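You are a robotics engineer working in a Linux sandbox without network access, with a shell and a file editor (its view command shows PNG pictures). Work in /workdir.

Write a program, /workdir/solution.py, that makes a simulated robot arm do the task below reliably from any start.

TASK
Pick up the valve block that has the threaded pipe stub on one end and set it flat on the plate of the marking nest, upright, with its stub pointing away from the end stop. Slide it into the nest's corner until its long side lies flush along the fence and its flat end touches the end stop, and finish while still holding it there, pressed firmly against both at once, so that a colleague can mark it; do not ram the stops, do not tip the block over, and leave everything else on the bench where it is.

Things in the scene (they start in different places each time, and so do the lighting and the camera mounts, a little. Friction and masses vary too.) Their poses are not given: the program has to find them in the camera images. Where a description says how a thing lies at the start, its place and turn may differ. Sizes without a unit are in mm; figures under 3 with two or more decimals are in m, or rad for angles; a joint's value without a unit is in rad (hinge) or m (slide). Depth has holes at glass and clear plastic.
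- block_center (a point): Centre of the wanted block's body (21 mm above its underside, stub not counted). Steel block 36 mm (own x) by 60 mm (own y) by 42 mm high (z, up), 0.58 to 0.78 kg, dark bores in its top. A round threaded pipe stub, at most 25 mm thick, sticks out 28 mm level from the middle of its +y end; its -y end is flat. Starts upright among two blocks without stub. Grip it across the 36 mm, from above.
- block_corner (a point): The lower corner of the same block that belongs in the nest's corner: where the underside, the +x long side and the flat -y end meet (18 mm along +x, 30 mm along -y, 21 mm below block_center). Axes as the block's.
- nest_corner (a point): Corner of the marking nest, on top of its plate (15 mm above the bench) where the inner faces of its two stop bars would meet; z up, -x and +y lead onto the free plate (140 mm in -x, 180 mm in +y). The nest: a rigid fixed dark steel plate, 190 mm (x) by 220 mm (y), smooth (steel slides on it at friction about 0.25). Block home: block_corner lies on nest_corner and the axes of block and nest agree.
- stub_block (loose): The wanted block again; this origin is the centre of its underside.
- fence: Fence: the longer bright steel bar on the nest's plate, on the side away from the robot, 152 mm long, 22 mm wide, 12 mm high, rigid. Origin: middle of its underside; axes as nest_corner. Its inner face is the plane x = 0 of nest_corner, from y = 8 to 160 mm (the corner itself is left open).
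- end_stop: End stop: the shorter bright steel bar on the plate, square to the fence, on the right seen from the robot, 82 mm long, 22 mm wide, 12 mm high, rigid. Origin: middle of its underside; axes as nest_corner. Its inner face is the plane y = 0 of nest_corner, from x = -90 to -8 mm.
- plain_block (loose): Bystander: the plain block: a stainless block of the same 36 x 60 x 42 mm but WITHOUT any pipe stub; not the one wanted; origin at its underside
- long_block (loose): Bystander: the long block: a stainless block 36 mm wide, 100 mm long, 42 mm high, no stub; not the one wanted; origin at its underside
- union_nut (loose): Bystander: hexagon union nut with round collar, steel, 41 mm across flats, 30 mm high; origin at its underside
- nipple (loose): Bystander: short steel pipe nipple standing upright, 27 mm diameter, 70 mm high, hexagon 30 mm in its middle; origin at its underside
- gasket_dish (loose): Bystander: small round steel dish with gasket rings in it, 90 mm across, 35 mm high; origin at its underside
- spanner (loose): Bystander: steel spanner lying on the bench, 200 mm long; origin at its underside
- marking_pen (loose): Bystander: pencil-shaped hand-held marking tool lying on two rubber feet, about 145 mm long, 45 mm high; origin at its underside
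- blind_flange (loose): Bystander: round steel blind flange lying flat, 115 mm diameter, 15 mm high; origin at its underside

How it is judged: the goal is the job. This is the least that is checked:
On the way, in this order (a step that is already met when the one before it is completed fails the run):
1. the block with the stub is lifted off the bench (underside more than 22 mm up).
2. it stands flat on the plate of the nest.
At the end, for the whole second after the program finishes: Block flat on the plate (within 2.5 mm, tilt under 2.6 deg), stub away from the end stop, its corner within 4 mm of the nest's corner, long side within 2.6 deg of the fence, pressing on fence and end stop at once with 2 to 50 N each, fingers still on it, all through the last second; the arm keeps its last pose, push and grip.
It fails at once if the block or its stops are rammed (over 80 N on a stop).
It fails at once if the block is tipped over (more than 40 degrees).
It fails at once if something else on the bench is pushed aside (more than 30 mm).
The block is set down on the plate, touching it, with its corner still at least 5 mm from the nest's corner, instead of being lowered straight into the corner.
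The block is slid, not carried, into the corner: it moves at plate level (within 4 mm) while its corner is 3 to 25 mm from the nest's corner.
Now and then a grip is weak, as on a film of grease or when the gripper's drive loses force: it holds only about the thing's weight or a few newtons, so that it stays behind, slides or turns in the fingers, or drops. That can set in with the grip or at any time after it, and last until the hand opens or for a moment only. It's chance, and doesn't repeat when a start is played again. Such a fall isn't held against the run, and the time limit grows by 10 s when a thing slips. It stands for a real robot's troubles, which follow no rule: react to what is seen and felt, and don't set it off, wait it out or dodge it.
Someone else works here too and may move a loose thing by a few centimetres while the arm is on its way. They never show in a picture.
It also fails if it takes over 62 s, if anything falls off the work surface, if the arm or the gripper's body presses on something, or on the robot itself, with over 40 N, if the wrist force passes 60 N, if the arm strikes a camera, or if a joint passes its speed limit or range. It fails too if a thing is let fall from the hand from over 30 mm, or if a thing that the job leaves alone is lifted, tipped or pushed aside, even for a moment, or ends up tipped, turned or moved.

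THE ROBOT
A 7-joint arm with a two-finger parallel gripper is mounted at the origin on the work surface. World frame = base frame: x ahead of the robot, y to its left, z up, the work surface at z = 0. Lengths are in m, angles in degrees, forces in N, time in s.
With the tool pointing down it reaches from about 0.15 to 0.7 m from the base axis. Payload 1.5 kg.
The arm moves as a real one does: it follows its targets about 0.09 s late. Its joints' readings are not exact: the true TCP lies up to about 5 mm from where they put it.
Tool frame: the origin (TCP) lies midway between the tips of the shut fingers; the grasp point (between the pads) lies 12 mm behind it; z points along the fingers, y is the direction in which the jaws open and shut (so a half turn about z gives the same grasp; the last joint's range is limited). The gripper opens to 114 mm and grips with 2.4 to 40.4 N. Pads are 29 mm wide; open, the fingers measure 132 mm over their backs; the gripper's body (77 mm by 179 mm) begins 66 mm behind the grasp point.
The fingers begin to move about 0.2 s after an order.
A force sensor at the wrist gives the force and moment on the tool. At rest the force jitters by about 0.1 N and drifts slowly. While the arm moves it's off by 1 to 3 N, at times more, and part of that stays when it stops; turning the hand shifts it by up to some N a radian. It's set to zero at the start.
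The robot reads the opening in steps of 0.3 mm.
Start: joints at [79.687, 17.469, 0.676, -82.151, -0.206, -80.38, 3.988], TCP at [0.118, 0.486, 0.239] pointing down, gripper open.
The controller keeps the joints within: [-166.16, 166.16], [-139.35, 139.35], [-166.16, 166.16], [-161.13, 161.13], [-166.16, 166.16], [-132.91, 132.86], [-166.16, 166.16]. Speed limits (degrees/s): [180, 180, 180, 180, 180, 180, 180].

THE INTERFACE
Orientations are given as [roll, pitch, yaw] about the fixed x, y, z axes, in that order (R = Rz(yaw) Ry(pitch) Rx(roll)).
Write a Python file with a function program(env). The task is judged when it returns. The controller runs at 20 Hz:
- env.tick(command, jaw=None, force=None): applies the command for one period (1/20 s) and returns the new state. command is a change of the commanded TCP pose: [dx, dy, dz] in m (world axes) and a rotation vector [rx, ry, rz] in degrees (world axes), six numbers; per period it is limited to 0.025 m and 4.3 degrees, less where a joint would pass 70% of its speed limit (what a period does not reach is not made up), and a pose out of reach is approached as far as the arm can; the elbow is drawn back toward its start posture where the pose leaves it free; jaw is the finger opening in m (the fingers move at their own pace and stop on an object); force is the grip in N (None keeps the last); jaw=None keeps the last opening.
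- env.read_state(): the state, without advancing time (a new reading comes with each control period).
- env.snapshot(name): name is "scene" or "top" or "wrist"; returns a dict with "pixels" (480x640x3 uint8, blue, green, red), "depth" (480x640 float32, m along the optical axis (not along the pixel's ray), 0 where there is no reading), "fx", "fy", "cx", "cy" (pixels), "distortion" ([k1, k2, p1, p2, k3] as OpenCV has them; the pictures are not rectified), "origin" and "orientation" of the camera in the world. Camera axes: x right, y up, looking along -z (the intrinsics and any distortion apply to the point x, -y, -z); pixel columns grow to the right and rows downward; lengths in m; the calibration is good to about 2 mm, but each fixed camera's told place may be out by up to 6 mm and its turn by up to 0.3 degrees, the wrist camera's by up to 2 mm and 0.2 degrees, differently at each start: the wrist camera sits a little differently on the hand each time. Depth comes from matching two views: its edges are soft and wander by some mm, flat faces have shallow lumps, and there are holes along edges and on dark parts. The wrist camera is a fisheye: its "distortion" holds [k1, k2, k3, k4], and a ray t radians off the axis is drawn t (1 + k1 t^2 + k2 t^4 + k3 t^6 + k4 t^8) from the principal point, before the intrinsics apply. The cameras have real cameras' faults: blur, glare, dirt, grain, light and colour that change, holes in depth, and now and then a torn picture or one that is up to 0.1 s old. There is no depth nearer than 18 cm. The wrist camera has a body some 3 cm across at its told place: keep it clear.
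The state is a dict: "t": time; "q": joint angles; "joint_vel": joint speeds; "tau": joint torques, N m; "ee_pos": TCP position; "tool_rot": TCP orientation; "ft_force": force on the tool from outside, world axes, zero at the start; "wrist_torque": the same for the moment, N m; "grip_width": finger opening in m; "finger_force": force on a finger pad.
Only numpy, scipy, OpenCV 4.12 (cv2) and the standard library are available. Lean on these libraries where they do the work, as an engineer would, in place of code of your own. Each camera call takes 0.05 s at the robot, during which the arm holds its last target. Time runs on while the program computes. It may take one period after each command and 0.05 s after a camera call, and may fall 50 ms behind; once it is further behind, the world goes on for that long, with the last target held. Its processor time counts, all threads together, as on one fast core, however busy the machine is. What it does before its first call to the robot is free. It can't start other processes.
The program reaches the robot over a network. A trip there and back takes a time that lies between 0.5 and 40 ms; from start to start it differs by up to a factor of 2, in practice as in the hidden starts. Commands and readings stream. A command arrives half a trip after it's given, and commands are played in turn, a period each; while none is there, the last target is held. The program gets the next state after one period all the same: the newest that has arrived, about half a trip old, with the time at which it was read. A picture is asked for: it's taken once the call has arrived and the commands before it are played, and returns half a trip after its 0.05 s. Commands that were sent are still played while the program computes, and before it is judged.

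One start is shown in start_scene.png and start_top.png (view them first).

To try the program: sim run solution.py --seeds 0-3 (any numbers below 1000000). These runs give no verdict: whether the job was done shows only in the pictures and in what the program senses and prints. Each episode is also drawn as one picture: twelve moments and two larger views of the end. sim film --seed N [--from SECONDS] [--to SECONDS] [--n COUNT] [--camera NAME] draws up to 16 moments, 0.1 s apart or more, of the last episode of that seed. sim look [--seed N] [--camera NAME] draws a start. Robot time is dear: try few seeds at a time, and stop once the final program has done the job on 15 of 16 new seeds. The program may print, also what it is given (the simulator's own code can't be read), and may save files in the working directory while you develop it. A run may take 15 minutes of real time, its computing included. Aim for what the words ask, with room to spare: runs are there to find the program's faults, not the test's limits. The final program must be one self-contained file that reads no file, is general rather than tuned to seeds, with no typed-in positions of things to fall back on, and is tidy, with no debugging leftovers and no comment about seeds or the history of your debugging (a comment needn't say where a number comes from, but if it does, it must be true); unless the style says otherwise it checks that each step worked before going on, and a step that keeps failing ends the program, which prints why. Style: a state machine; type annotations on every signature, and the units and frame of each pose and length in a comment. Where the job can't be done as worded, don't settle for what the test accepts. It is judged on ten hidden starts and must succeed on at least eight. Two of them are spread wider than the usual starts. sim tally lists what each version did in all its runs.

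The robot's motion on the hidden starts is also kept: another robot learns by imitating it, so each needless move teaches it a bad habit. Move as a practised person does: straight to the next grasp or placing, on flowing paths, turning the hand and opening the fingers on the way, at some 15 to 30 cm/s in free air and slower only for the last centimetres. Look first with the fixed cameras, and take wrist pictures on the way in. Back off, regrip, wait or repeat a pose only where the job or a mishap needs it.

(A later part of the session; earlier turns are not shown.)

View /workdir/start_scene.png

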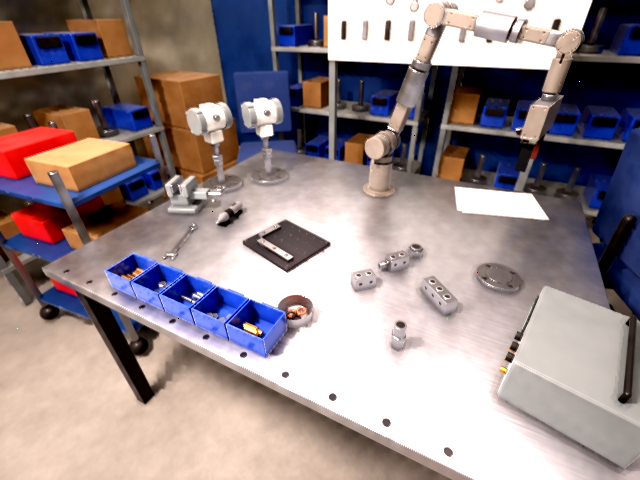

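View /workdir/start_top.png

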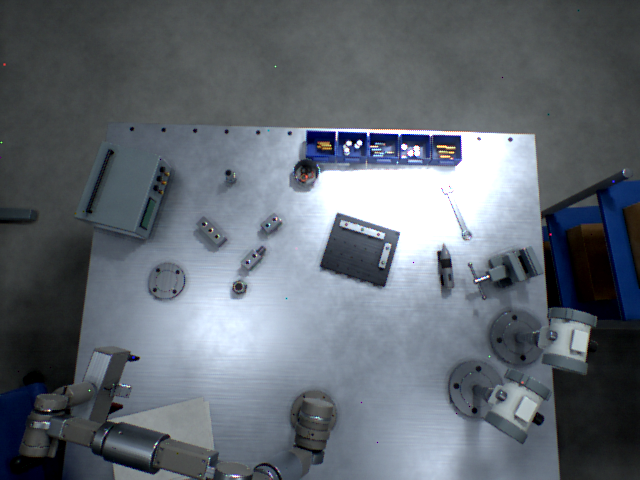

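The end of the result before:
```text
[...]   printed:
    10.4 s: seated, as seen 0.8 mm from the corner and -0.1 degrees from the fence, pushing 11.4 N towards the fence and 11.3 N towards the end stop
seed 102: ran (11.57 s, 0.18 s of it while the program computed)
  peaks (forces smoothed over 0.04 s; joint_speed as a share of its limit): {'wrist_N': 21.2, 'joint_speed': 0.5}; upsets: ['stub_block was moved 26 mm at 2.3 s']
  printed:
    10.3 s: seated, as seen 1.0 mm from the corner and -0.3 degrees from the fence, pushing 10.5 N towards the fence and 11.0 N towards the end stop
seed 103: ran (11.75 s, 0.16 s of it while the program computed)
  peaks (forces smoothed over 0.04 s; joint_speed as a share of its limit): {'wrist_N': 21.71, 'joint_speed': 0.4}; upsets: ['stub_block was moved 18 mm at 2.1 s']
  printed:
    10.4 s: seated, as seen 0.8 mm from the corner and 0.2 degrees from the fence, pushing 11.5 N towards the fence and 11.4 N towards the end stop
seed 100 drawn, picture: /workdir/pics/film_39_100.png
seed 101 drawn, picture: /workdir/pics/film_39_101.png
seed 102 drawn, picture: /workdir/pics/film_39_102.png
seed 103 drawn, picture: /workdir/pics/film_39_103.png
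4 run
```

```bash
cd /workdir && md5sum solution.py && wc -l solution.py && sim run solution.py --seeds 104-109 2>&1 | tail -60
```

View /workdir/pics/film_39_100.png

```text
06789f9ac3265a5149a1f78f649da9dd  solution.py
934 solution.py
seed 104: ran (13.92 s, 0.16 s of it while the program computed)
  peaks (forces smoothed over 0.04 s; joint_speed as a share of its limit): {'wrist_N': 21.0, 'joint_speed': 0.47}
  printed:
    4.7 s, CARRY: the block is out of the fingers
    12.6 s: seated, as seen 1.5 mm from the corner and -0.1 degrees from the fence, pushing 10.3 N towards the fence and 11.3 N towards the end stop
seed 105: ran (11.62 s, 0.14 s of it while the program computed)
  peaks (forces smoothed over 0.04 s; joint_speed as a share of its limit): {'wrist_N': 21.12, 'joint_speed': 0.24}; upsets: ['stub_block was moved 29 mm at 1.8 s']
  printed:
    10.3 s: seated, as seen 1.5 mm from the corner and 0.2 degrees from the fence, pushing 11.6 N towards the fence and 11.2 N towards the end stop
seed 106: ran (11.96 s, 0.13 s of it while the program computed)
  peaks (forces smoothed over 0.04 s; joint_speed as a share of its limit): {'wrist_N': 22.15, 'joint_speed': 0.49}
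  printed:
    10.7 s: seated, as seen 0.3 mm from the corner and 0.1 degrees from the fence, pushing 11.6 N towards the fence and 11.5 N towards the end stop
seed 107: ran (11.22 s, 0.14 s of it while the program computed)
  peaks (forces smoothed over 0.04 s; joint_speed as a share of its limit): {'wrist_N': 19.66, 'joint_speed': 0.32}
  printed:
    9.9 s: seated, as seen 0.5 mm from the corner and -0.0 degrees from the fence, pushing 10.9 N towards the fence and 11.2 N towards the end stop
seed 108: ran (11.12 s, 0.12 s of it while the program computed)
  peaks (forces smoothed over 0.04 s; joint_speed as a share of its limit): {'wrist_N': 20.69, 'joint_speed': 0.61}; upsets: ['stub_block was moved 27 mm at 1.8 s']
  printed:
    9.8 s: seated, as seen 1.1 mm from the corner and 0.3 degrees from the fence, pushing 11.6 N towards the fence and 11.2 N towards the end stop
seed 109: ran (11.52 s, 0.13 s of it while the program computed)
  peaks (forces smoothed over 0.04 s; joint_speed as a share of its limit): {'wrist_N': 21.53, 'joint_speed': 0.48}
  printed:
    10.2 s: seated, as seen 1.3 mm from the corner and -0.0 degrees from the fence, pushing 11.2 N towards the fence and 11.3 N towards the end stop
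seed 104 drawn, picture: /workdir/pics/film_45_104.png
seed 105 drawn, picture: /workdir/pics/film_45_105.png
seed 106 drawn, picture: /workdir/pics/film_45_106.png
seed 107 drawn, picture: /workdir/pics/film_45_107.png
seed 108 drawn, picture: /workdir/pics/film_45_108.png
seed 109 drawn, picture: /workdir/pics/film_45_109.png
6 run
```

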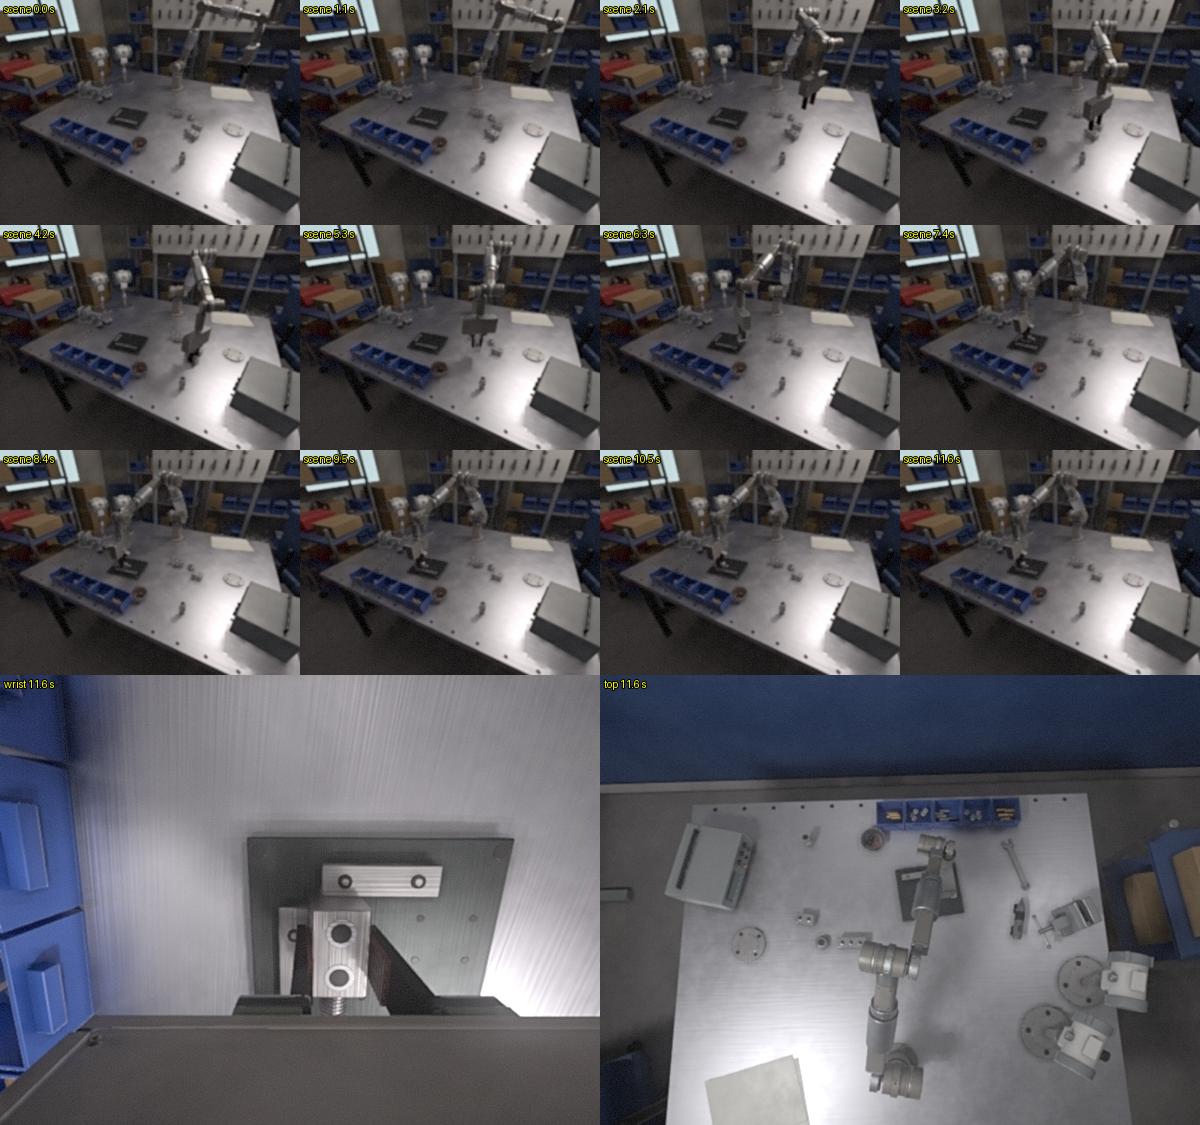

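```bash
cd /workdir && sim run solution.py --seeds 110-115 2>&1 | tail -60; md5sum solution.py; sim tally | tail -40
```

```text
seed 110: ran (11.46 s, 0.12 s of it while the program computed)
  peaks (forces smoothed over 0.04 s; joint_speed as a share of its limit): {'wrist_N': 19.69, 'joint_speed': 0.29}
  printed:
    10.2 s: seated, as seen 2.4 mm from the corner and 0.3 degrees from the fence, pushing 11.4 N towards the fence and 11.4 N towards the end stop
seed 111: ran (13.69 s, 0.12 s of it while the program computed)
  peaks (forces smoothed over 0.04 s; joint_speed as a share of its limit): {'wrist_N': 18.42, 'joint_speed': 0.28}
  printed:
    4.4 s, CARRY: the block is out of the fingers
    12.4 s: seated, as seen 2.3 mm from the corner and 0.3 degrees from the fence, pushing 11.6 N towards the fence and 11.3 N towards the end stop
seed 112: ran (12.01 s, 0.12 s of it while the program computed)
  peaks (forces smoothed over 0.04 s; joint_speed as a share of its limit): {'wrist_N': 19.21, 'joint_speed': 0.29}
  printed:
    10.7 s: seated, as seen 1.2 mm from the corner and 0.7 degrees from the fence, pushing 11.6 N towards the fence and 11.1 N towards the end stop
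seed 113: ran (10.97 s, 0.13 s of it while the program computed)
  peaks (forces smoothed over 0.04 s; joint_speed as a share of its limit): {'wrist_N': 20.96, 'joint_speed': 0.6}
  printed:
    9.7 s: seated, as seen 1.1 mm from the corner and -0.5 degrees from the fence, pushing 11.4 N towards the fence and 11.4 N towards the end stop
seed 114: ran (11.25 s, 0.12 s of it while the program computed)
  peaks (forces smoothed over 0.04 s; joint_speed as a share of its limit): {'wrist_N': 20.33, 'joint_speed': 0.23}
  printed:
    9.9 s: seated, as seen 1.2 mm from the corner and -0.2 degrees from the fence, pushing 11.8 N towards the fence and 10.6 N towards the end stop
seed 115: ran (11.49 s, 0.1 s of it while the program computed)
  peaks (forces smoothed over 0.04 s; joint_speed as a share of its limit): {'wrist_N': 21.83, 'joint_speed': 0.41}
  printed:
    10.2 s: seated, as seen 2.3 mm from the corner and 0.4 degrees from the fence, pushing 11.7 N towards the fence and 11.2 N towards the end stop
seed 110 drawn, picture: /workdir/pics/film_51_110.png
seed 111 drawn, picture: /workdir/pics/film_51_111.png
seed 112 drawn, picture: /workdir/pics/film_51_112.png
seed 113 drawn, picture: /workdir/pics/film_51_113.png
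seed 114 drawn, picture: /workdir/pics/film_51_114.png
seed 115 drawn, picture: /workdir/pics/film_51_115.png
6 run
06789f9ac3265a5149a1f78f649da9dd  solution.py
versions 1-10: 24 runs
version 11, dev/run.py: 1 runs, on seeds 12; peak wrist force 22 N, highest fall 20 mm, largest shift of a thing to be left alone 0 mm
version 12, dev/run.py: 1 runs, on seeds 13; peak wrist force 21 N, highest fall 0 mm, largest shift of a thing to be left alone 0 mm
version 13, dev/run.py: 1 runs, on seeds 14; peak wrist force 22 N, highest fall 0 mm, largest shift of a thing to be left alone 0 mm
version 14, dev/run.py: 1 runs, on seeds 15; peak wrist force 20 N, highest fall 0 mm, largest shift of a thing to be left alone 0 mm
version 15, dev/run.py: 1 runs, on seeds 12; peak wrist force 22 N, highest fall 15 mm, largest shift of a thing to be left alone 0 mm
version 16, dev/run.py: 1 runs, on seeds 16; peak wrist force 21 N, highest fall 0 mm, largest shift of a thing to be left alone 0 mm
version 17, dev/run.py: 1 runs, on seeds 17; peak wrist force 19 N, highest fall 0 mm, largest shift of a thing to be left alone 0 mm
version 18, dev/run.py: 1 runs, on seeds 12; peak wrist force 22 N, highest fall 21 mm, largest shift of a thing to be left alone 0 mm
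version 19, dev/run.py: 1 runs, on seeds 0; peak wrist force 21 N, highest fall 0 mm, largest shift of a thing to be left alone 0 mm
version 20, dev/run.py: 1 runs, on seeds 3; peak wrist force 11 N, highest fall 0 mm, largest shift of a thing to be left alone 0 mm
version 21, dev/run.py: 1 runs, on seeds 5; peak wrist force 35 N, highest fall 0 mm, largest shift of a thing to be left alone 2 mm
version 22, solution.py as it stands: 16 runs, on seeds 100-115; peak wrist force 22 N, highest fall 0 mm, largest shift of a thing to be left alone 0 mm
```

```bash
cd /workdir && python3 -c "
import cv2,glob,numpy as np
ims=[]
for s in range(100,116):
    f=sorted(glob.glob(f'pics/film_*_{s}.png'))[-1]
    im=cv2.imread(f)[675:,:600]
    c=im[130:370,200:500]
    c=cv2.resize(c,None,fx=1.3,fy=1.3,interpolation=cv2.INTER_CUBIC)
    cv2.putText(c,str(s),(5,20),0,0.7,(0,255,255),2)
    ims.append(c)
cv2.imwrite('pics/ends.png',np.vstack([np.hstack(ims[i:i+4]) for i in range(0,16,4)]))
"; sim tally | head -5; cat solution.py
```

View /workdir/pics/ends.png

```text
versions 1-10: 24 runs
version 11, dev/run.py: 1 runs, on seeds 12; peak wrist force 22 N, highest fall 20 mm, largest shift of a thing to be left alone 0 mm
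version 12, dev/run.py: 1 runs, on seeds 13; peak wrist force 21 N, highest fall 0 mm, largest shift of a thing to be left alone 0 mm
version 13, dev/run.py: 1 runs, on seeds 14; peak wrist force 22 N, highest fall 0 mm, largest shift of a thing to be left alone 0 mm
version 14, dev/run.py: 1 runs, on seeds 15; peak wrist force 20 N, highest fall 0 mm, largest shift of a thing to be left alone 0 mm
"""Seat the valve block with the pipe stub in the corner of the marking nest and hold it there.

A state machine:

    SURVEY -> APPROACH -> GRASP -> CARRY -> SET_DOWN -> SEAT -> DONE

Every step checks its result. A mishap leads to SEARCH, PUT_BACK or RELEASE and from there back
to APPROACH; a step that keeps failing ends the program.

Every length and distance in this file is in m; the other units are degrees, N and s, and a tick
is one control period. Frames:
    base   the frame of the robot's own readings and of the cameras' told poses
    world  the base frame with z counted from the bench as the cameras see it
    block  origin in the middle of the block's top face, +y towards the stub, z up
    nest   origin on the bench below the nest's corner, axes as the task gives them
A pose is [x, y, z, yaw, tilt about x, tilt about y] in the world frame. The hand's pose is that
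of the TCP; it has no tilt when the fingers point straight down.
"""

from __future__ import annotations

from collections import Counter, deque
from dataclasses import dataclass
from enum import Enum, auto
from typing import Any, Callable, Iterable, Optional

import cv2
import numpy as np
from scipy.optimize import least_squares
from scipy.signal.windows import tukey
from scipy.spatial.transform import Rotation
from scipy.special import expit

cv2.setNumThreads(1)

Array = np.ndarray
Box = tuple[float, float, float, float]  # x from, x to, y from, y to; m, in a thing's own frame

X, Y, Z, YAW = 0, 1, 2, 3  # places in a pose
TILT = [4, 5]
LATERAL = [X, Y, YAW, *TILT]
ALL_AXES = [X, Y, Z, YAW, *TILT]

# The block; m, block frame, heights above its underside.
BLOCK_HEIGHT = 0.042
BLOCK_WIDTH = 0.036
BODY: Box = (-0.018, 0.018, -0.030, 0.030)
TOP_CORE: Box = (-0.012, 0.012, -0.023, 0.023)
STUB: Box = (-0.0105, 0.0105, 0.0, 0.058)
STUB_CORE: Box = (-0.006, 0.006, 0.036, 0.052)
STUB_HEIGHT = 0.031
BLOCK_WINDOW: Box = (-0.028, 0.028, -0.042, 0.068)
BLOCK_CORNER = np.array([0.018, -0.030, -BLOCK_HEIGHT])  # a point of the block frame
BORE_SPACING = 0.030  # between the two bores in the top

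# The nest; m, nest frame.
PLATE_HEIGHT = 0.015
BAR_HEIGHT = 0.012
PLATE: Box = (-0.145, 0.045, -0.040, 0.180)
FENCE: Box = (0.0, 0.022, 0.008, 0.160)
END_STOP: Box = (-0.090, -0.008, -0.022, 0.0)

# Motion. Per-axis figures are laid out like a pose.
PERIOD = 0.05  # s
TOP_SPEED = np.array([0.28, 0.28, 0.22, 75.0, 40.0, 40.0])  # m/s, degrees/s
RAMP_TICKS = 12  # from rest to top speed
SERVO_LAG = 0.09  # s
LAST_JOINT_RANGE = 155.0  # degrees either way, leaving room to its limit
REACH = 0.78  # m from the base axis within which things are looked for

# Gripping and carrying.
GRIP = np.array([0.0, 0.004, -0.019])  # m, block frame: TCP by the centre of mass, above the bars
VIEWING_OPENING = 0.070  # m between the pads at which the wrist camera sees past them
GRASP_OPENINGS = (0.046, 0.058)  # m between the pads around the block: least and most
FINGER_ROOM = 0.016  # m that a finger needs behind its pad
GRIP_FORCE = 40.0  # N
WIDTH_TOLERANCE = 0.0025  # m by which the opening may differ from the held block's width
HOVER = 0.062  # m above the grasp that the hand stays until the block has been sighted
SEARCH_HEIGHT = 0.19  # m, the TCP's world z for a wide wrist picture
HEADROOM = 0.020  # m between the carried block and what it passes over
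SWEEP_RADIUS = 0.078  # m around the TCP's path that the carried block may sweep
BUMP_FORCE = 14.0  # N of sudden change that mean a collision
SLIP_PIXELS = 3.0  # shift of a bore in the wrist picture that means a slip

# Setting down and seating.
SET_DOWN_CORNER = np.array([-0.026, 0.030])  # m, nest frame: where the block's corner lands
INWARD = np.diag([1.0, -1.0, -1.0])  # nest axes: the ways to fence, end stop and plate
BLOCK_WEIGHT = 6.7  # N, middle of its range
TOUCH_FORCE = 3.0  # N
PRESS = np.array([12.0, 12.0, 3.5])  # N by the hand towards fence, end stop and plate
PRESS_TOLERANCE = np.array([2.0, 2.0, 4.0])  # N
PRESS_GAIN = np.array([0.0035, 0.0035, 0.0012])  # m/s for each N that is missing
PRESS_SPEED = np.array([0.022, 0.022, 0.010])  # m/s at most, near the stops
SLIDE_SPEED = 0.036  # m/s at most towards a stop that is still far
UPRIGHT_GAIN = 0.2  # share of the hand's tilt that is taken out per tick

MAX_MISHAPS = 4  # in any one step


# ---------------------------------------------------------------------------------------------
# Geometry


def wrap(angle: float) -> float:
    """The same angle between -180 and 180 degrees."""
    return (angle + 180.0) % 360.0 - 180.0


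def flat_pose(x: float, y: float, z: float, yaw: float) -> Array:
    """A pose without tilt (m and degrees, world frame)."""
    return np.array([x, y, z, yaw, 0.0, 0.0])


def attitude(pose: Array) -> Rotation:
    """The rotation from a pose's own frame to the world frame."""
    return Rotation.from_euler("zxy", pose[YAW:], degrees=True)


def to_world(pose: Array, points: Array) -> Array:
    """Points (m) from the pose's own frame to the world frame."""
    return attitude(pose).apply(points) + pose[:3]


def to_local(pose: Array, points: Array) -> Array:
    """Points (m) from the world frame to the pose's own frame."""
    return attitude(pose).apply(points - pose[:3], inverse=True)


def inset(points: Array, box: Box) -> Array:
    """How far (m) each point lies inside the box; negative outside. Both in the same frame."""
    x, y = points[:, 0], points[:, 1]
    return np.minimum(np.minimum(x - box[0], box[1] - x), np.minimum(y - box[2], box[3] - y))


def block_relief(points: Array, softness: float) -> Array:
    """The block's height (m above its underside) at points in its frame; edges blurred (m)."""
    return np.maximum(BLOCK_HEIGHT * expit(inset(points, BODY) / softness),
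                      STUB_HEIGHT * expit(inset(points, STUB) / softness))


def nest_relief(points: Array, softness: float) -> Array:
    """The nest's height (m above the bench) at points in its frame; edges blurred (m)."""
    bars = np.maximum(inset(points, FENCE), inset(points, END_STOP))
    return (PLATE_HEIGHT * expit(inset(points, PLATE) / softness)
            + BAR_HEIGHT * expit(bars / softness))


# ---------------------------------------------------------------------------------------------
# Seeing


class Picture:
    """A camera picture with its calibration."""

    def __init__(self, shot: dict[str, Any], fisheye: bool) -> None:
        self.shot = shot
        self.lens = cv2.fisheye if fisheye else cv2
        self.intrinsics = np.array([[shot["fx"], 0.0, shot["cx"]],
                                    [0.0, shot["fy"], shot["cy"]], [0.0, 0.0, 1.0]])
        self.distortion = np.asarray(shot["distortion"], float)
        self.origin = np.asarray(shot["origin"], float)  # m, base frame
        self.rotation = (Rotation.from_euler("xyz", shot["orientation"], degrees=True)
                         * Rotation.from_euler("x", np.pi))  # OpenCV's camera axes to the base's

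    def cloud(self, stride: int) -> tuple[Array, float]:
        """Depth points (m, world frame, levelled on the bench) and the bench's told z (m)."""
        depth = self.shot["depth"][::stride, ::stride]
        rows, columns = np.nonzero(depth)
        if len(rows) < 1000:
            return np.empty((0, 3)), 0.0
        pixels = np.column_stack([columns, rows])[:, None] * float(stride)
        rays = self.lens.undistortPoints(pixels, self.intrinsics, self.distortion)[:, 0]
        rays = np.column_stack([rays, np.ones(len(rays))])
        points = self.rotation.apply(rays * depth[rows, columns, None])  # m from the camera

        low = points[np.abs(points[:, Z] + self.origin[Z]) < 0.03][::7]
        if len(low) < 100:
            return np.empty((0, 3)), 0.0
        plane = fit_plane(low, np.percentile(low[:, Z], 15), (0.007, 0.005, 0.004))
        points = Rotation.from_rotvec([-plane[1], plane[0], 0.0]).apply(points)
        return points + [*self.origin[:2], -plane[2]], float(self.origin[Z] + plane[2])

    def project(self, points: Array) -> Array:
        """The pixels (column, row) of points given in m in the base frame."""
        local = self.rotation.apply(points - self.origin, inverse=True)
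        return self.lens.projectPoints(local[:, None], np.zeros(3), np.zeros(3),
                                       self.intrinsics, self.distortion)[0][:, 0]

    def edges(self) -> Array:
        """Edge strength per pixel, evened out so that it changes little with the light."""
        grey = cv2.cvtColor(self.shot["pixels"], cv2.COLOR_BGR2GRAY).astype(np.float32)
        grey = cv2.GaussianBlur(np.log(grey + 10.0), (0, 0), 1.3)
        return np.sqrt(cv2.magnitude(cv2.Sobel(grey, -1, 1, 0), cv2.Sobel(grey, -1, 0, 1)))


def fit_plane(points: Array, height: float, tolerances: Iterable[float]) -> Array:
    """Slope in x, slope in y and z at the origin (m) of the face lying at about `height` (m)."""
    terms = np.column_stack([points[:, :2], np.ones(len(points))])
    plane = np.array([0.0, 0.0, height])
    for tolerance in tolerances:
        near = np.abs(terms @ plane - points[:, Z]) < tolerance
        plane = np.linalg.lstsq(terms[near], points[near, Z], rcond=None)[0]
    return plane


class Template:
    """Finds a thing in a height map by a few patches of known height that count equally."""

    UNSEEN_MISFIT = 0.010  # m that a cell without depth counts as

    def __init__(self, patches: list[tuple[list[Box], float]], cell: float,
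                 yaws: Iterable[float]) -> None:
        """`patches` pairs boxes (m, the thing's frame) with a height (m); `cell` is in m."""
        self.cell = cell
        radius = max(np.hypot(max(-b[0], b[1]), max(-b[2], b[3]))
                     for boxes, _ in patches for b in boxes)
        self.margin = int(np.ceil(radius / cell))
        size = 2 * self.margin + 1
        grid = (np.indices((size, size, 1)).reshape(3, -1).T - [self.margin, self.margin, 0]) * cell
        self.kernels: dict[float, Array] = {}
        for yaw in yaws:
            local = to_local(flat_pose(0.0, 0.0, 0.0, yaw), grid)
            kernels = np.zeros((3, size * size))
            for boxes, height in patches:
                weight = sum(expit(inset(local, box) * 8.0 / cell) for box in boxes)
                kernels += np.outer([1.0, height, height ** 2], weight / weight.sum())
            self.kernels[yaw] = (kernels / len(patches)).reshape(3, size, size).astype(np.float32)

    def match(self, points: Array, area: Box) -> tuple[Array, float]:
        """The best pose with its origin in `area` (m, world frame) and its misfit (m, rms)."""
        corner = np.array(area[::2]) - self.margin * self.cell
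        shape = np.ceil((np.array(area[1::2]) - corner) / self.cell).astype(int) + self.margin + 1
        cells = np.rint((points[:, :2] - corner) / self.cell).astype(int)
        inside = ((cells >= 0) & (cells < shape)).all(axis=1)
        index = np.ravel_multi_index(cells[inside].T, shape)
        count, total = (
            cv2.GaussianBlur(np.bincount(index, weights, shape.prod()).reshape(shape)
                             .astype(np.float32), (3, 3), 0.5)
            for weights in (None, np.clip(points[inside, Z], 0.0, 0.06)))
        seen = (count > 0.1).astype(np.float32)
        height = seen * total / np.maximum(count, 0.1)
        maps = (height ** 2 + (1.0 - seen) * self.UNSEEN_MISFIT ** 2, -2.0 * height, seen)

        costs = np.array([sum(cv2.matchTemplate(image, kernel, cv2.TM_CCORR)
                              for image, kernel in zip(maps, kernels))
                          for kernels in self.kernels.values()])
        turn, row, column = np.unravel_index(costs.argmin(), costs.shape)
        pose = flat_pose(area[0] + row * self.cell, area[2] + column * self.cell, 0.0,
                         list(self.kernels)[turn])
        return pose, float(np.sqrt(max(costs.min(), 0.0)))


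# Patches in m, block frame: both halves of the top, the stub, and the bare ground beside the stub,
# beside the body and behind the flat end.
BLOCK_TEMPLATE = Template(
    [([(-0.013, 0.013, -0.025, 0.0)], BLOCK_HEIGHT),
     ([(-0.013, 0.013, 0.0, 0.025)], BLOCK_HEIGHT),
     ([STUB_CORE], STUB_HEIGHT - 0.003),
     ([(-0.024, -0.016, 0.038, 0.058), (0.016, 0.024, 0.038, 0.058)], 0.002),
     ([(-0.032, -0.024, -0.030, 0.030), (0.024, 0.032, -0.030, 0.030)], 0.002),
     ([(-0.018, 0.018, -0.044, -0.036)], 0.002)],
    cell=0.004, yaws=range(0, 360, 12))

# Patches in m, nest frame: the free plate, the bars, the plate's free rims and the bench around it.
NEST_TEMPLATE = Template(
    [([(-0.135, -0.010, 0.010, 0.170)], PLATE_HEIGHT),
     ([FENCE, END_STOP], PLATE_HEIGHT + 0.8 * BAR_HEIGHT),
     ([(-0.140, -0.130, -0.035, 0.175), (-0.140, 0.040, 0.165, 0.175)], PLATE_HEIGHT),
     ([(-0.160, -0.150, -0.040, 0.180), (0.050, 0.060, -0.040, 0.180),
       (-0.145, 0.045, -0.055, -0.045), (-0.145, 0.045, 0.185, 0.195)], 0.0)],
    cell=0.008, yaws=range(-60, 61, 5))


def fit_outline(points: Array, pose: Array, relief: Callable[[Array, float], Array],
                softnesses: Iterable[float]) -> tuple[Array, float]:
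    """Shift and turn `pose` in its own plane until `relief` fits; gives the misfit (m) too.

    The points' x and y are in m in the pose's own frame; their z is the height (m) to be fitted.
    """
    unit = np.array([0.001, 0.001, 0.01])  # m, m and rad per unit of a parameter

    def misfit(change: Array, softness: float) -> Array:
        dx, dy, turn = change * unit
        moved = (points[:, :2] - [dx, dy]) @ np.array([[np.cos(turn), -np.sin(turn)],
                                                       [np.sin(turn), np.cos(turn)]])
        return np.concatenate([(relief(moved, softness) - points[:, Z]) * 1000.0, change * 0.3])

    change, residuals = np.zeros(3), np.zeros(1)
    for softness in softnesses:
        fit = least_squares(misfit, change, args=(softness,), loss="soft_l1", f_scale=3.0,
                            x_scale=5.0, ftol=1e-4, max_nfev=10)
        change, residuals = fit.x, fit.fun
    dx, dy, turn = change * unit
    fitted = np.concatenate([to_world(pose, np.array([dx, dy, 0.0])), pose[YAW:]])
    fitted[YAW] += np.degrees(turn)
    return fitted, float(np.abs(residuals).mean()) / 1000.0


def fit_nest(points: Array, guess: Array, softness: float) -> Optional[Array]:
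    """The nest's pose near `guess` from points (m, world frame) with edges this soft (m)."""
< truncated lines 306-644 >
... WIDTH_TOLERANCE:
            raise Mishap(f"the fingers closed to {arm.width * 1000:.0f} mm", Step.RELEASE)
        self.check_grip(Step.RELEASE)

        self.grip = to_local(self.block, arm.pose[:3]) * [0.0, 1.0, 1.0]
        self.block = self.held_block()
        self.slip_watch = SlipWatch(Picture(self.env.snapshot("wrist"), fisheye=True),
                                    self.block + flat_pose(0.0, 0.0, arm.bench_z, 0.0))
        return Step.SEAT if self.ready_to_slide() else Step.CARRY

    def carry(self) -> Step:
        """Lift the block and take it over its landing place, turning it on the way."""
        arm = self.arm
        landing = self.landing_pose(arm.pose[YAW])
        above = landing.copy()
        above[Z] = self.clear_height(arm.pose, landing) + BLOCK_HEIGHT + self.grip[Z]
        lift = arm.steer(above, [Z])
        arm.steer(above, LATERAL, delay=max(0, lift - 9))
        arm.follow(self.watch_load, leave=len(arm.plan) - lift + 5)
        self.check_grip(Step.PUT_BACK)
        if self.slipped(arm.look()):
            raise Mishap("the block slipped while it was lifted", Step.PUT_BACK)

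        arm.follow(self.watch_load, leave=7)
        picture = arm.look()
        if not (self.sight_nest(picture, 0.012) or self.sight_nest(arm.look(), 0.020)):
            print("The wrist camera does not confirm the nest; going by the top camera and by feel")
        arm.steer(self.landing_pose(arm.pose[YAW]), LATERAL, at_least=6)
        self.block = self.carried_block(arm.destination)
        if self.slipped(picture):
            self.check_held()
            raise Mishap("the block slipped on the way", Step.PUT_BACK)
        return Step.SET_DOWN

    def set_down(self) -> Step:
        """Lower the block until it is felt to stand on the plate."""
        arm = self.arm
        standing = self.landing_pose(arm.pose[YAW])[Z]
        if not self.lower_to_touch(standing, gap=0.007, speed=0.016):
            raise Mishap("the block did not touch the plate", Step.RELEASE)
        if arm.pose[Z] > standing + 0.003:
            raise Mishap("the block touched down too high", Step.RELEASE)
        return Step.SEAT

    def seat(self) -> Step:
        """Slide the block into the corner under force control and press it against both stops.

        The wrist gives way under the push, so the hand is steered back upright meanwhile. A hand
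        that travels on past the block's seat shows that the fingers are sliding.
        """
        arm = self.arm
        self.has_landed = True
        inward = attitude(self.nest).apply(INWARD)  # world axes
        hand = arm.pose
        arm.steer(hand + flat_pose(0.0, 0.0, 0.0, wrap(self.nest[YAW] + self.turn - hand[YAW])),
                  [YAW], at_least=8)
        beyond = self.beyond_seat(self.held_block())
        leeway = 0.003  # m that the hand may go beyond the seat before the grip is looked at
        steady: list[Array] = []  # m, world frame: the TCP at each tick of a good push
        for tick in range(160):
            push = inward @ (self.unloaded - arm.force)
            fastest = PRESS_SPEED.copy()
            fastest[:2] = np.interp(-beyond[:2], [0.004, 0.012], [PRESS_SPEED[X], SLIDE_SPEED])
            speed = np.clip(PRESS_GAIN * (PRESS - push), -PRESS_SPEED, fastest)
            speed[:2] *= min(1.0, (tick + 1) / 5)
            arm.tick(np.concatenate([speed @ inward * PERIOD, [0.0],
                                     -UPRIGHT_GAIN * arm.pose[TILT]]))
            hand = arm.pose
            self.check_held()
            self.check_grip(Step.RELEASE)
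            beyond = self.beyond_seat(self.held_block())
            if beyond.max() > leeway:
                if leeway > 0.012 or self.slipped(arm.look()):
                    raise Mishap("the fingers slid on the block", Step.RELEASE)
                leeway += 0.002

            if (np.abs(push - PRESS) > PRESS_TOLERANCE).any() or np.abs(hand[TILT]).max() > 0.4:
                continue
            steady.append(hand[:3])
            if len(steady) >= 10 and np.linalg.norm(steady[-1] - steady[-10]) < 0.0007:
                if beyond[:2].min() < -0.008:
                    raise Mishap("the block is stuck short of the corner", Step.RELEASE)
                skew = wrap(hand[YAW] - self.turn - self.nest[YAW])
                print(f"{arm.state['t']:.1f} s: seated, as seen {np.hypot(*beyond[:2]) * 1000:.1f} "
                      f"mm from the corner and {skew:.1f} degrees from the fence, pushing "
                      f"{push[0]:.1f} N towards the fence and {push[1]:.1f} N towards the end stop")
                return Step.DONE
        raise Mishap("the push did not settle", Step.RELEASE)

    def put_back(self) -> Step:
        """Lower a block that hangs loosely to where it came from or to its landing place."""
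        arm = self.arm
        arm.brake()
        place = self.hand_pose(self.block)
        place[YAW] = arm.pose[YAW] + wrap(place[YAW] - arm.pose[YAW])
        arm.steer(place, LATERAL)
        arm.follow(self.check_held, leave=6)
        self.lower_to_touch(self.standing_at(self.block)[Z] + self.grip[Z], gap=0.026, speed=0.045)
        return Step.RELEASE

    def release(self) -> Step:
        """Take the load off the arm, open the hand and rise, so as to look and grip afresh."""
        arm = self.arm
        if arm.jaw == 0.0:
            self.block = self.held_block()
        arm.jaw = self.opening
        if arm.width < BLOCK_WIDTH - WIDTH_TOLERANCE:
            self.block += 2.0 * arm.stride  # a falling block keeps the hand's speed
            arm.jaw = VIEWING_OPENING
            arm.brake()
        else:
            arm.plan = arm.plan[:0]
            arm.steer(arm.pose, ALL_AXES)
            while len(arm.plan):
                arm.tick()
            arm.await_opening(GRASP_OPENINGS[0] - 0.002)
        self.block = self.standing_at(self.block)
        self.grip = GRIP
        self.hover, self.doubt = HOVER + 0.03, 0.10
        arm.steer(self.hand_pose(self.block, self.hover), [Z])
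        while len(arm.plan) > 10:
            arm.tick()
        return Step.APPROACH

    # Looking

    def sight_block(self, radius: float) -> bool:
        """Measure the block with the wrist camera, within `radius` (m) of where it was."""
        points, bench_z = self.arm.look().cloud(stride=3)
        x, y = self.block[:2]
        near = points[np.abs(points[:, :2] - [x, y]).max(axis=1) < radius + 0.07]
        guess, misfit = BLOCK_TEMPLATE.match(self.above_support(near),
                                             (x - radius, x + radius, y - radius, y + radius))
        near = near[np.linalg.norm(near[:, :2] - guess[:2], axis=1) < 0.08]
        block = fit_block(near, self.standing_at(guess)) if misfit < 0.011 else None
        if block is None:
            return False
        self.block, self.arm.bench_z = block, bench_z
        self.note_obstacles(points)
        return True

    def sight_nest(self, picture: Picture, most: float) -> bool:
        """Correct the nest's pose, by up to `most` (m), from a wrist picture taken above it."""
        points, bench_z = picture.cloud(stride=4)
        nest = fit_nest(points, self.nest, softness=0.001)
        if nest is None or np.linalg.norm((nest - self.nest)[:2]) > most:
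            return False
        self.nest, self.arm.bench_z = nest, bench_z
        return True

    def slipped(self, picture: Picture) -> bool:
        """Whether this wrist picture, and a second one, show the block moved in the hand."""
        return self.slip_watch.slipped(picture) and self.slip_watch.slipped(self.arm.look())

    def note_obstacles(self, points: Array) -> None:
        """Remember those points (m, world frame) that the fingers or the block could run into."""
        points = points[(points[:, Z] > 0.022) & (points[:, Z] < 0.15)]
        others = inset(to_local(self.block, points), BLOCK_WINDOW) < 0
        self.obstacles = np.vstack([self.obstacles, points[others]])

    def above_support(self, points: Array) -> Array:
        """The points (m, world frame) with z counted from the nest where they lie over it."""
        lowered = points.copy()
        lowered[:, Z] -= nest_relief(to_local(self.nest, points), 0.001)
        return lowered

    # Feeling

    def watch_bumps(self) -> None:
        """Stop if the empty hand hits something."""
        if np.linalg.norm(self.arm.force - self.arm.recent_force()) > BUMP_FORCE:
            raise Mishap("the hand hit something", Step.RELEASE)

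    def watch_load(self) -> None:
        """Stop if the carried block is lost or hits something."""
        self.check_held()
        if np.linalg.norm(self.arm.force - self.arm.recent_force()) > BUMP_FORCE:
            raise Mishap("the block hit something", Step.PUT_BACK)

    def check_held(self) -> None:
        """Stop if the fingers have closed on nothing."""
        if self.arm.width < BLOCK_WIDTH - WIDTH_TOLERANCE:
            raise Mishap("the block is out of the fingers", Step.RELEASE)

    def check_grip(self, remedy: Step) -> None:
        """Stop if the gripper's drive has lost its force or given way."""
        forced_open = self.arm.width > BLOCK_WIDTH + WIDTH_TOLERANCE
        if forced_open or self.arm.state["finger_force"] < GRIP_FORCE / 2:
            raise Mishap("the grip is weak", remedy)

    def lower_to_touch(self, standing: float, gap: float, speed: float) -> bool:
        """Lower the block until it is felt to touch; False if it never does.

        `standing` is the TCP's world z (m) at which it should; the last `gap` (m) above that is
        covered at `speed` (m/s).
        """
        arm = self.arm
        hanging = np.median(arm.forces, axis=0)[Z]
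        arm.steer(flat_pose(0.0, 0.0, standing + gap, 0.0), [Z])
        for _ in range(100):
            arm.tick(flat_pose(0.0, 0.0, -speed * PERIOD, 0.0) if len(arm.plan) <= 4 else None)
            self.check_held()
            height = arm.pose[Z] - standing
            relief = (arm.forces[-1][Z] + arm.forces[-2][Z]) / 2 - hanging
            if relief > (TOUCH_FORCE if height < gap else BUMP_FORCE):
                self.unloaded = arm.recent_force() + [0.0, 0.0, BLOCK_WEIGHT]
                return True
            if height < -0.006:
                break
        return False

    # Planning

    def standing_at(self, pose: Array) -> Array:
        """The pose of the block if it stood upright at this pose's x, y and yaw."""
        on_plate = inset(to_local(self.nest, pose[None, :3]), PLATE)[0] > 0
        return flat_pose(pose[X], pose[Y], BLOCK_HEIGHT + on_plate * PLATE_HEIGHT, pose[YAW])

    def hand_pose(self, block: Array, height: float = 0.0) -> Array:
        """The hand's pose for holding the block at `block`, or `height` (m) above that."""
        position = to_world(block, self.grip + [0.0, 0.0, height])
        return np.concatenate([position, [block[YAW] + self.turn], block[TILT]])

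    def carried_block(self, hand: Array) -> Array:
        """The block's pose while the hand holds it at `hand`."""
        block = hand - flat_pose(0.0, 0.0, 0.0, self.turn)
        block[:3] = to_world(block, -self.grip)
        return block

    def held_block(self) -> Array:
        """The pose of the block in the hand now."""
        return self.carried_block(self.arm.pose)

    def beyond_seat(self, block: Array) -> Array:
        """How far (m) a block at this pose is past the fence, the end stop and the plate's top."""
        corner = to_local(self.nest, to_world(block, BLOCK_CORNER)) - [0.0, 0.0, PLATE_HEIGHT]
        return INWARD @ corner

    def landing_pose(self, from_yaw: float) -> Array:
        """The hand's pose at set-down, reached from `from_yaw` by the shortest turn it can make."""
        centre = np.array([*SET_DOWN_CORNER, PLATE_HEIGHT]) - BLOCK_CORNER
        pose = self.hand_pose(flat_pose(*to_world(self.nest, centre), self.nest[YAW]))
        pose[YAW] = from_yaw + wrap(pose[YAW] - from_yaw)
        joint = self.arm.last_joint_at(pose)
        if abs(joint) > 180.0:
            pose[YAW] += np.copysign(360.0, joint)
        return pose

    def choose_grasp(self, height: float) -> Array:
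        """Pick the way round that ends the job soonest; returns the pose `height` (m) above it."""
        here = self.arm.destination
        nearest = here[YAW] + wrap(2.0 * (self.block[YAW] + 90.0 - here[YAW])) / 2.0
        costs: dict[float, float] = {}  # ticks, by the turn between block and hand
        for yaw in (nearest, nearest - 180.0, nearest + 180.0):
            self.turn = yaw - self.block[YAW]
            hover, landing = self.hand_pose(self.block, height), self.landing_pose(yaw)
            overreach = sum(max(0.0, abs(self.arm.last_joint_at(pose)) - LAST_JOINT_RANGE)
                            for pose in (hover, landing))
            turning = abs(yaw - here[YAW]) + abs(landing[YAW] - yaw)
            costs[self.turn] = (ticks_for(hover - here) + ticks_for(landing - hover)
                                + 0.1 * turning + 10.0 * overreach)
        self.turn = min(costs, key=costs.get)
        return self.hand_pose(self.block, height)

    def finger_room(self) -> float:
        """The opening (m) at which the fingers pass between the block and its neighbours."""
        local = to_local(self.block, self.obstacles) - GRIP  # m from the TCP, block axes
        in_line = (np.abs(local[:, Y]) < 0.022) & (local[:, Z] > -0.002)
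        in_line &= np.abs(local[:, X]) > BLOCK_WIDTH / 2 + 0.008
        beside = np.sort(np.abs(local[in_line, X]))[5:]  # the nearest few may be stray readings
        return float(np.clip(2.0 * (beside.min(initial=1.0) - FINGER_ROOM), *GRASP_OPENINGS))

    def clear_height(self, start: Array, end: Array) -> float:
        """The world z (m) at which the block's underside clears everything between two poses.

        It is never less than what another block needs, wherever that may have been moved.
        """
        tall = self.obstacles[self.obstacles[:, Z] > BLOCK_HEIGHT + 0.012]
        way, offsets = (end - start)[:2], tall[:, :2] - start[:2]
        along = np.clip(offsets @ way / max(way @ way, 1e-9), 0.0, 1.0)
        heights = tall[np.linalg.norm(offsets - np.outer(along, way), axis=1) < SWEEP_RADIUS, Z]
        highest = np.percentile(heights, 90) if len(heights) > 5 else BLOCK_HEIGHT
        return max(highest, self.block[Z] - BLOCK_HEIGHT + BAR_HEIGHT) + HEADROOM

    def ready_to_slide(self) -> bool:
        """Whether the block already stands on the plate in front of the corner."""
        gaps = -self.beyond_seat(self.block)
        least = -0.004 if self.has_landed else 0.018  # m to either stop
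        return bool(abs(wrap(self.block[YAW] - self.nest[YAW])) < 8.0 and abs(gaps[Z]) < 0.004
                    and least < gaps[:2].min() and gaps[:2].max() < 0.05
                    and np.abs(self.block[TILT]).max() < 1.5)


def program(env: Any) -> None:
    """Entry point."""
    Job(env).run()
```

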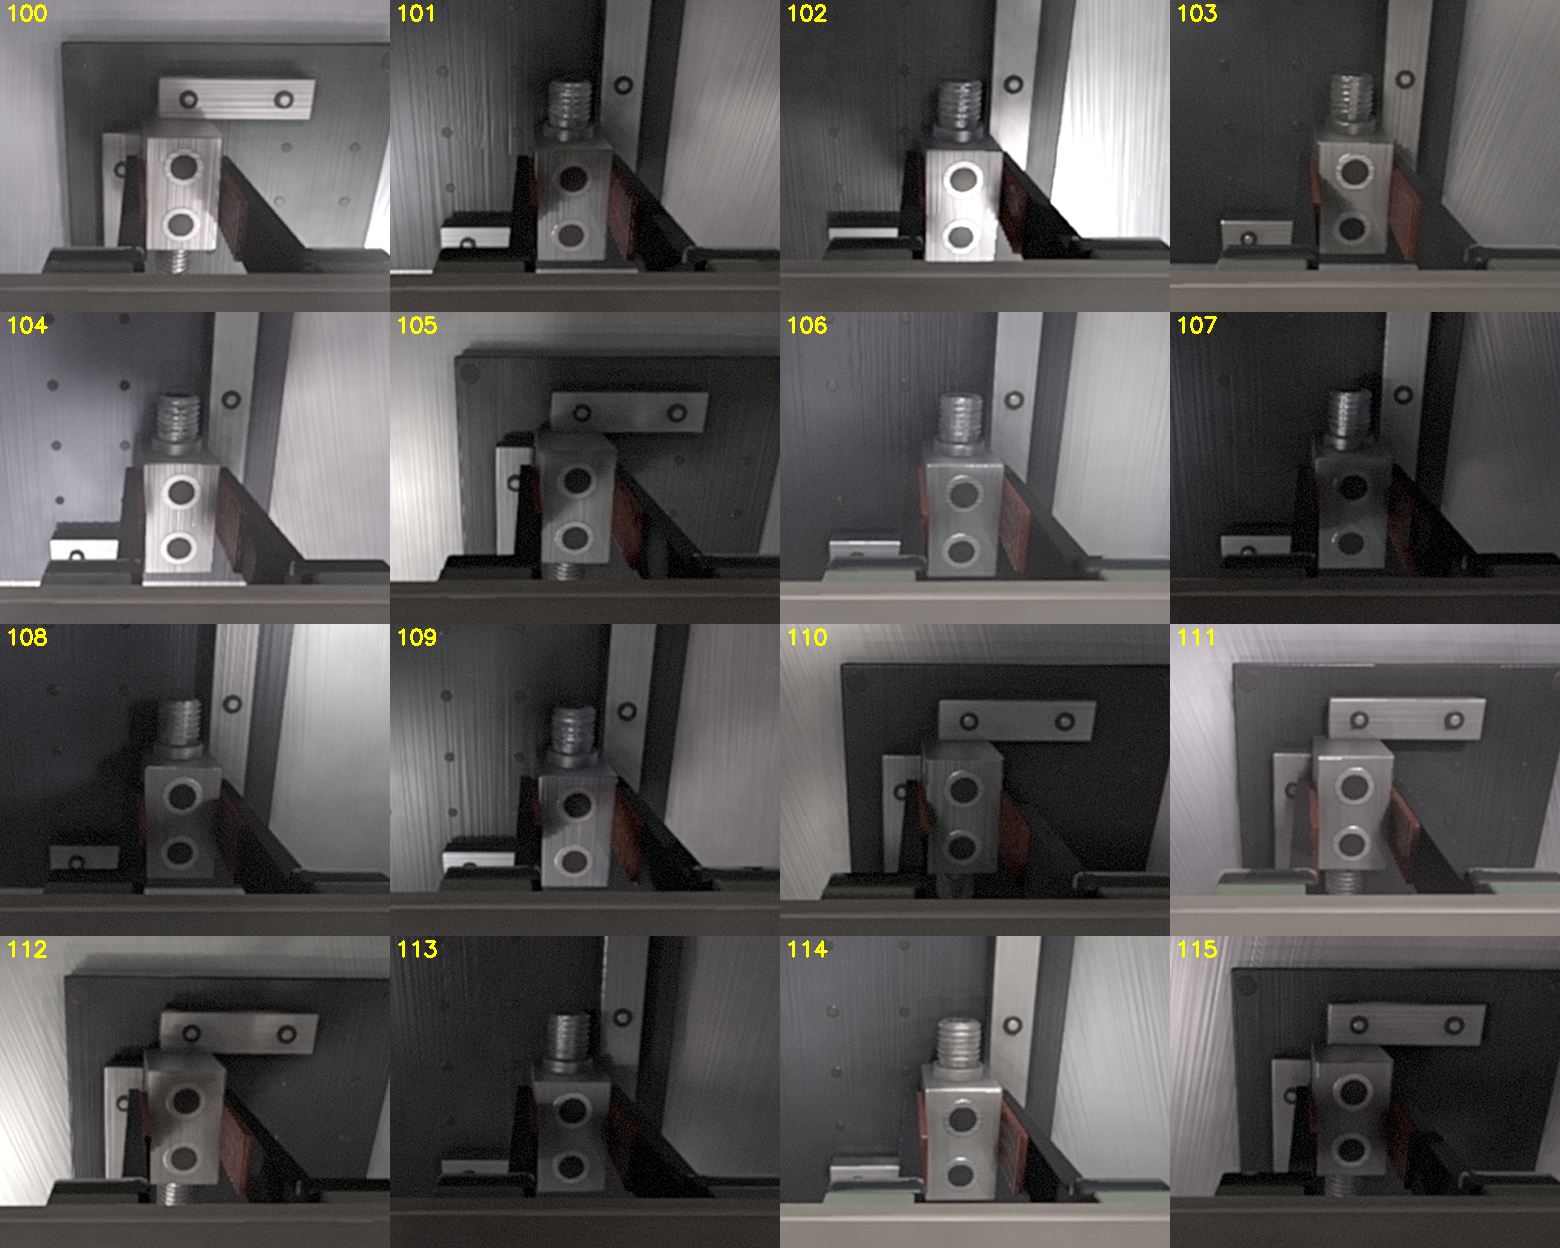

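```bash
cd /workdir && sim tally --help 2>&1 | head -20; sim film --seed 111 --from 3.4 --to 7.9 --n 16 --camera wrist; sim film --seed 104 --from 3.7 --to 8.2 --n 16 --camera wrist
```

```text
usage: sim tally [-h] [program]

positional arguments:
  program

options:
  -h, --help  show this help message and exit
picture: /workdir/pics/part_1_111.png
picture: /workdir/pics/part_2_104.png
```

View /workdir/pics/part_1_111.png

View /workdir/pics/part_2_104.png

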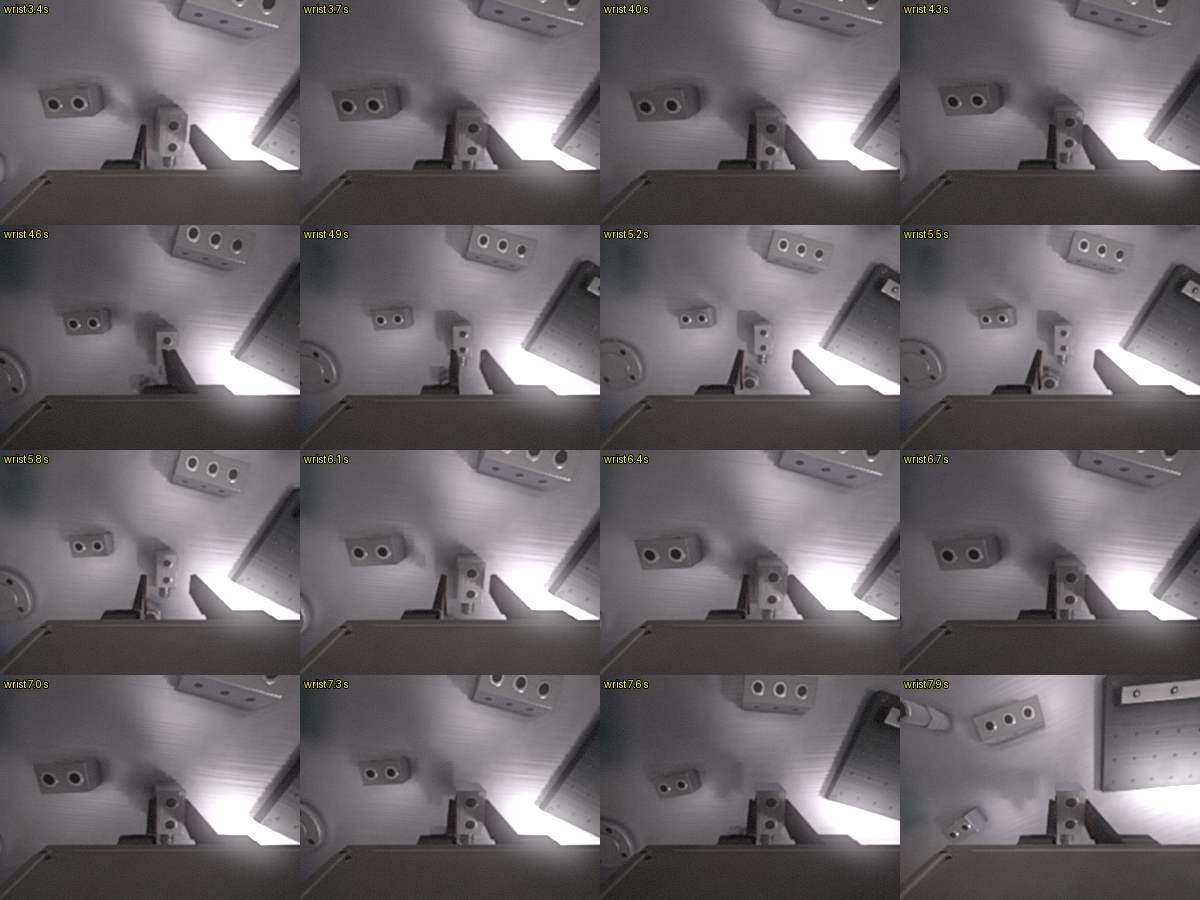

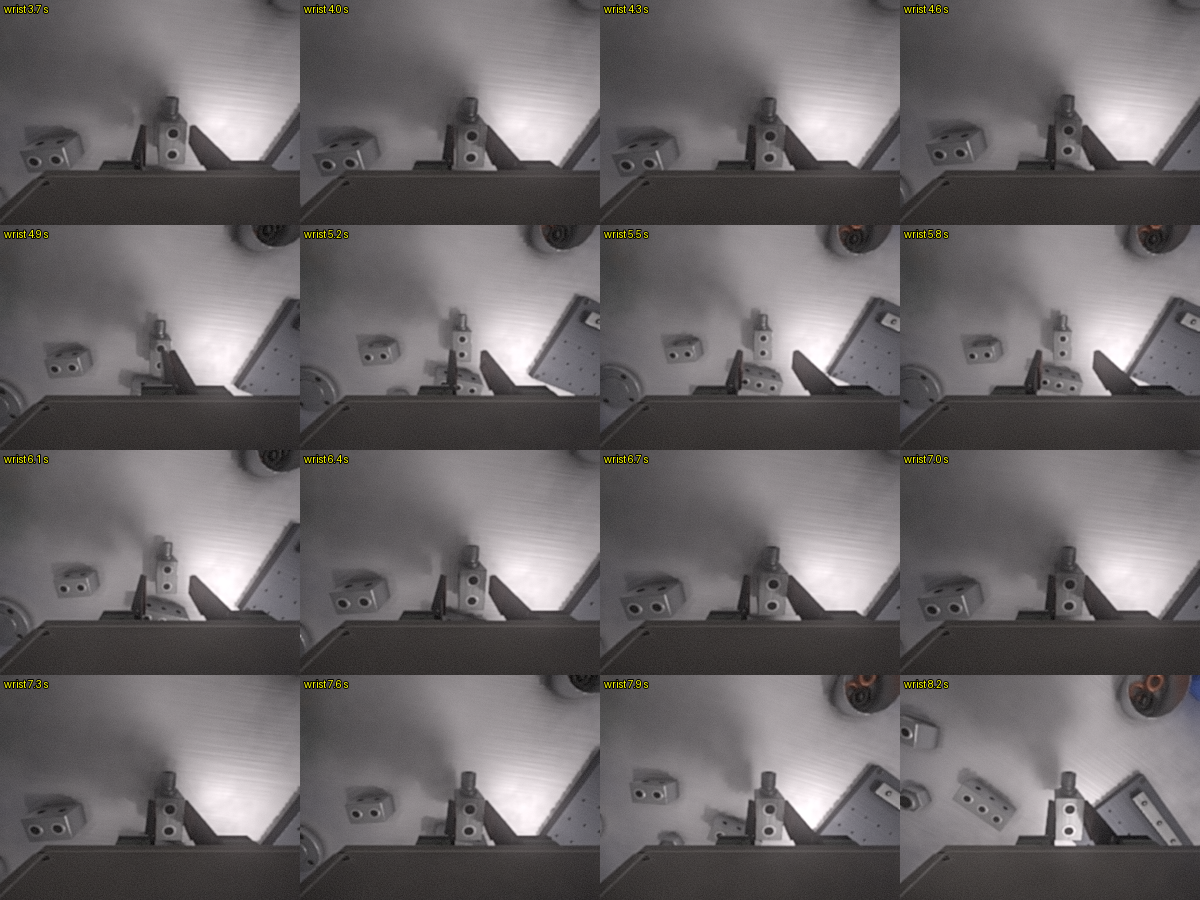

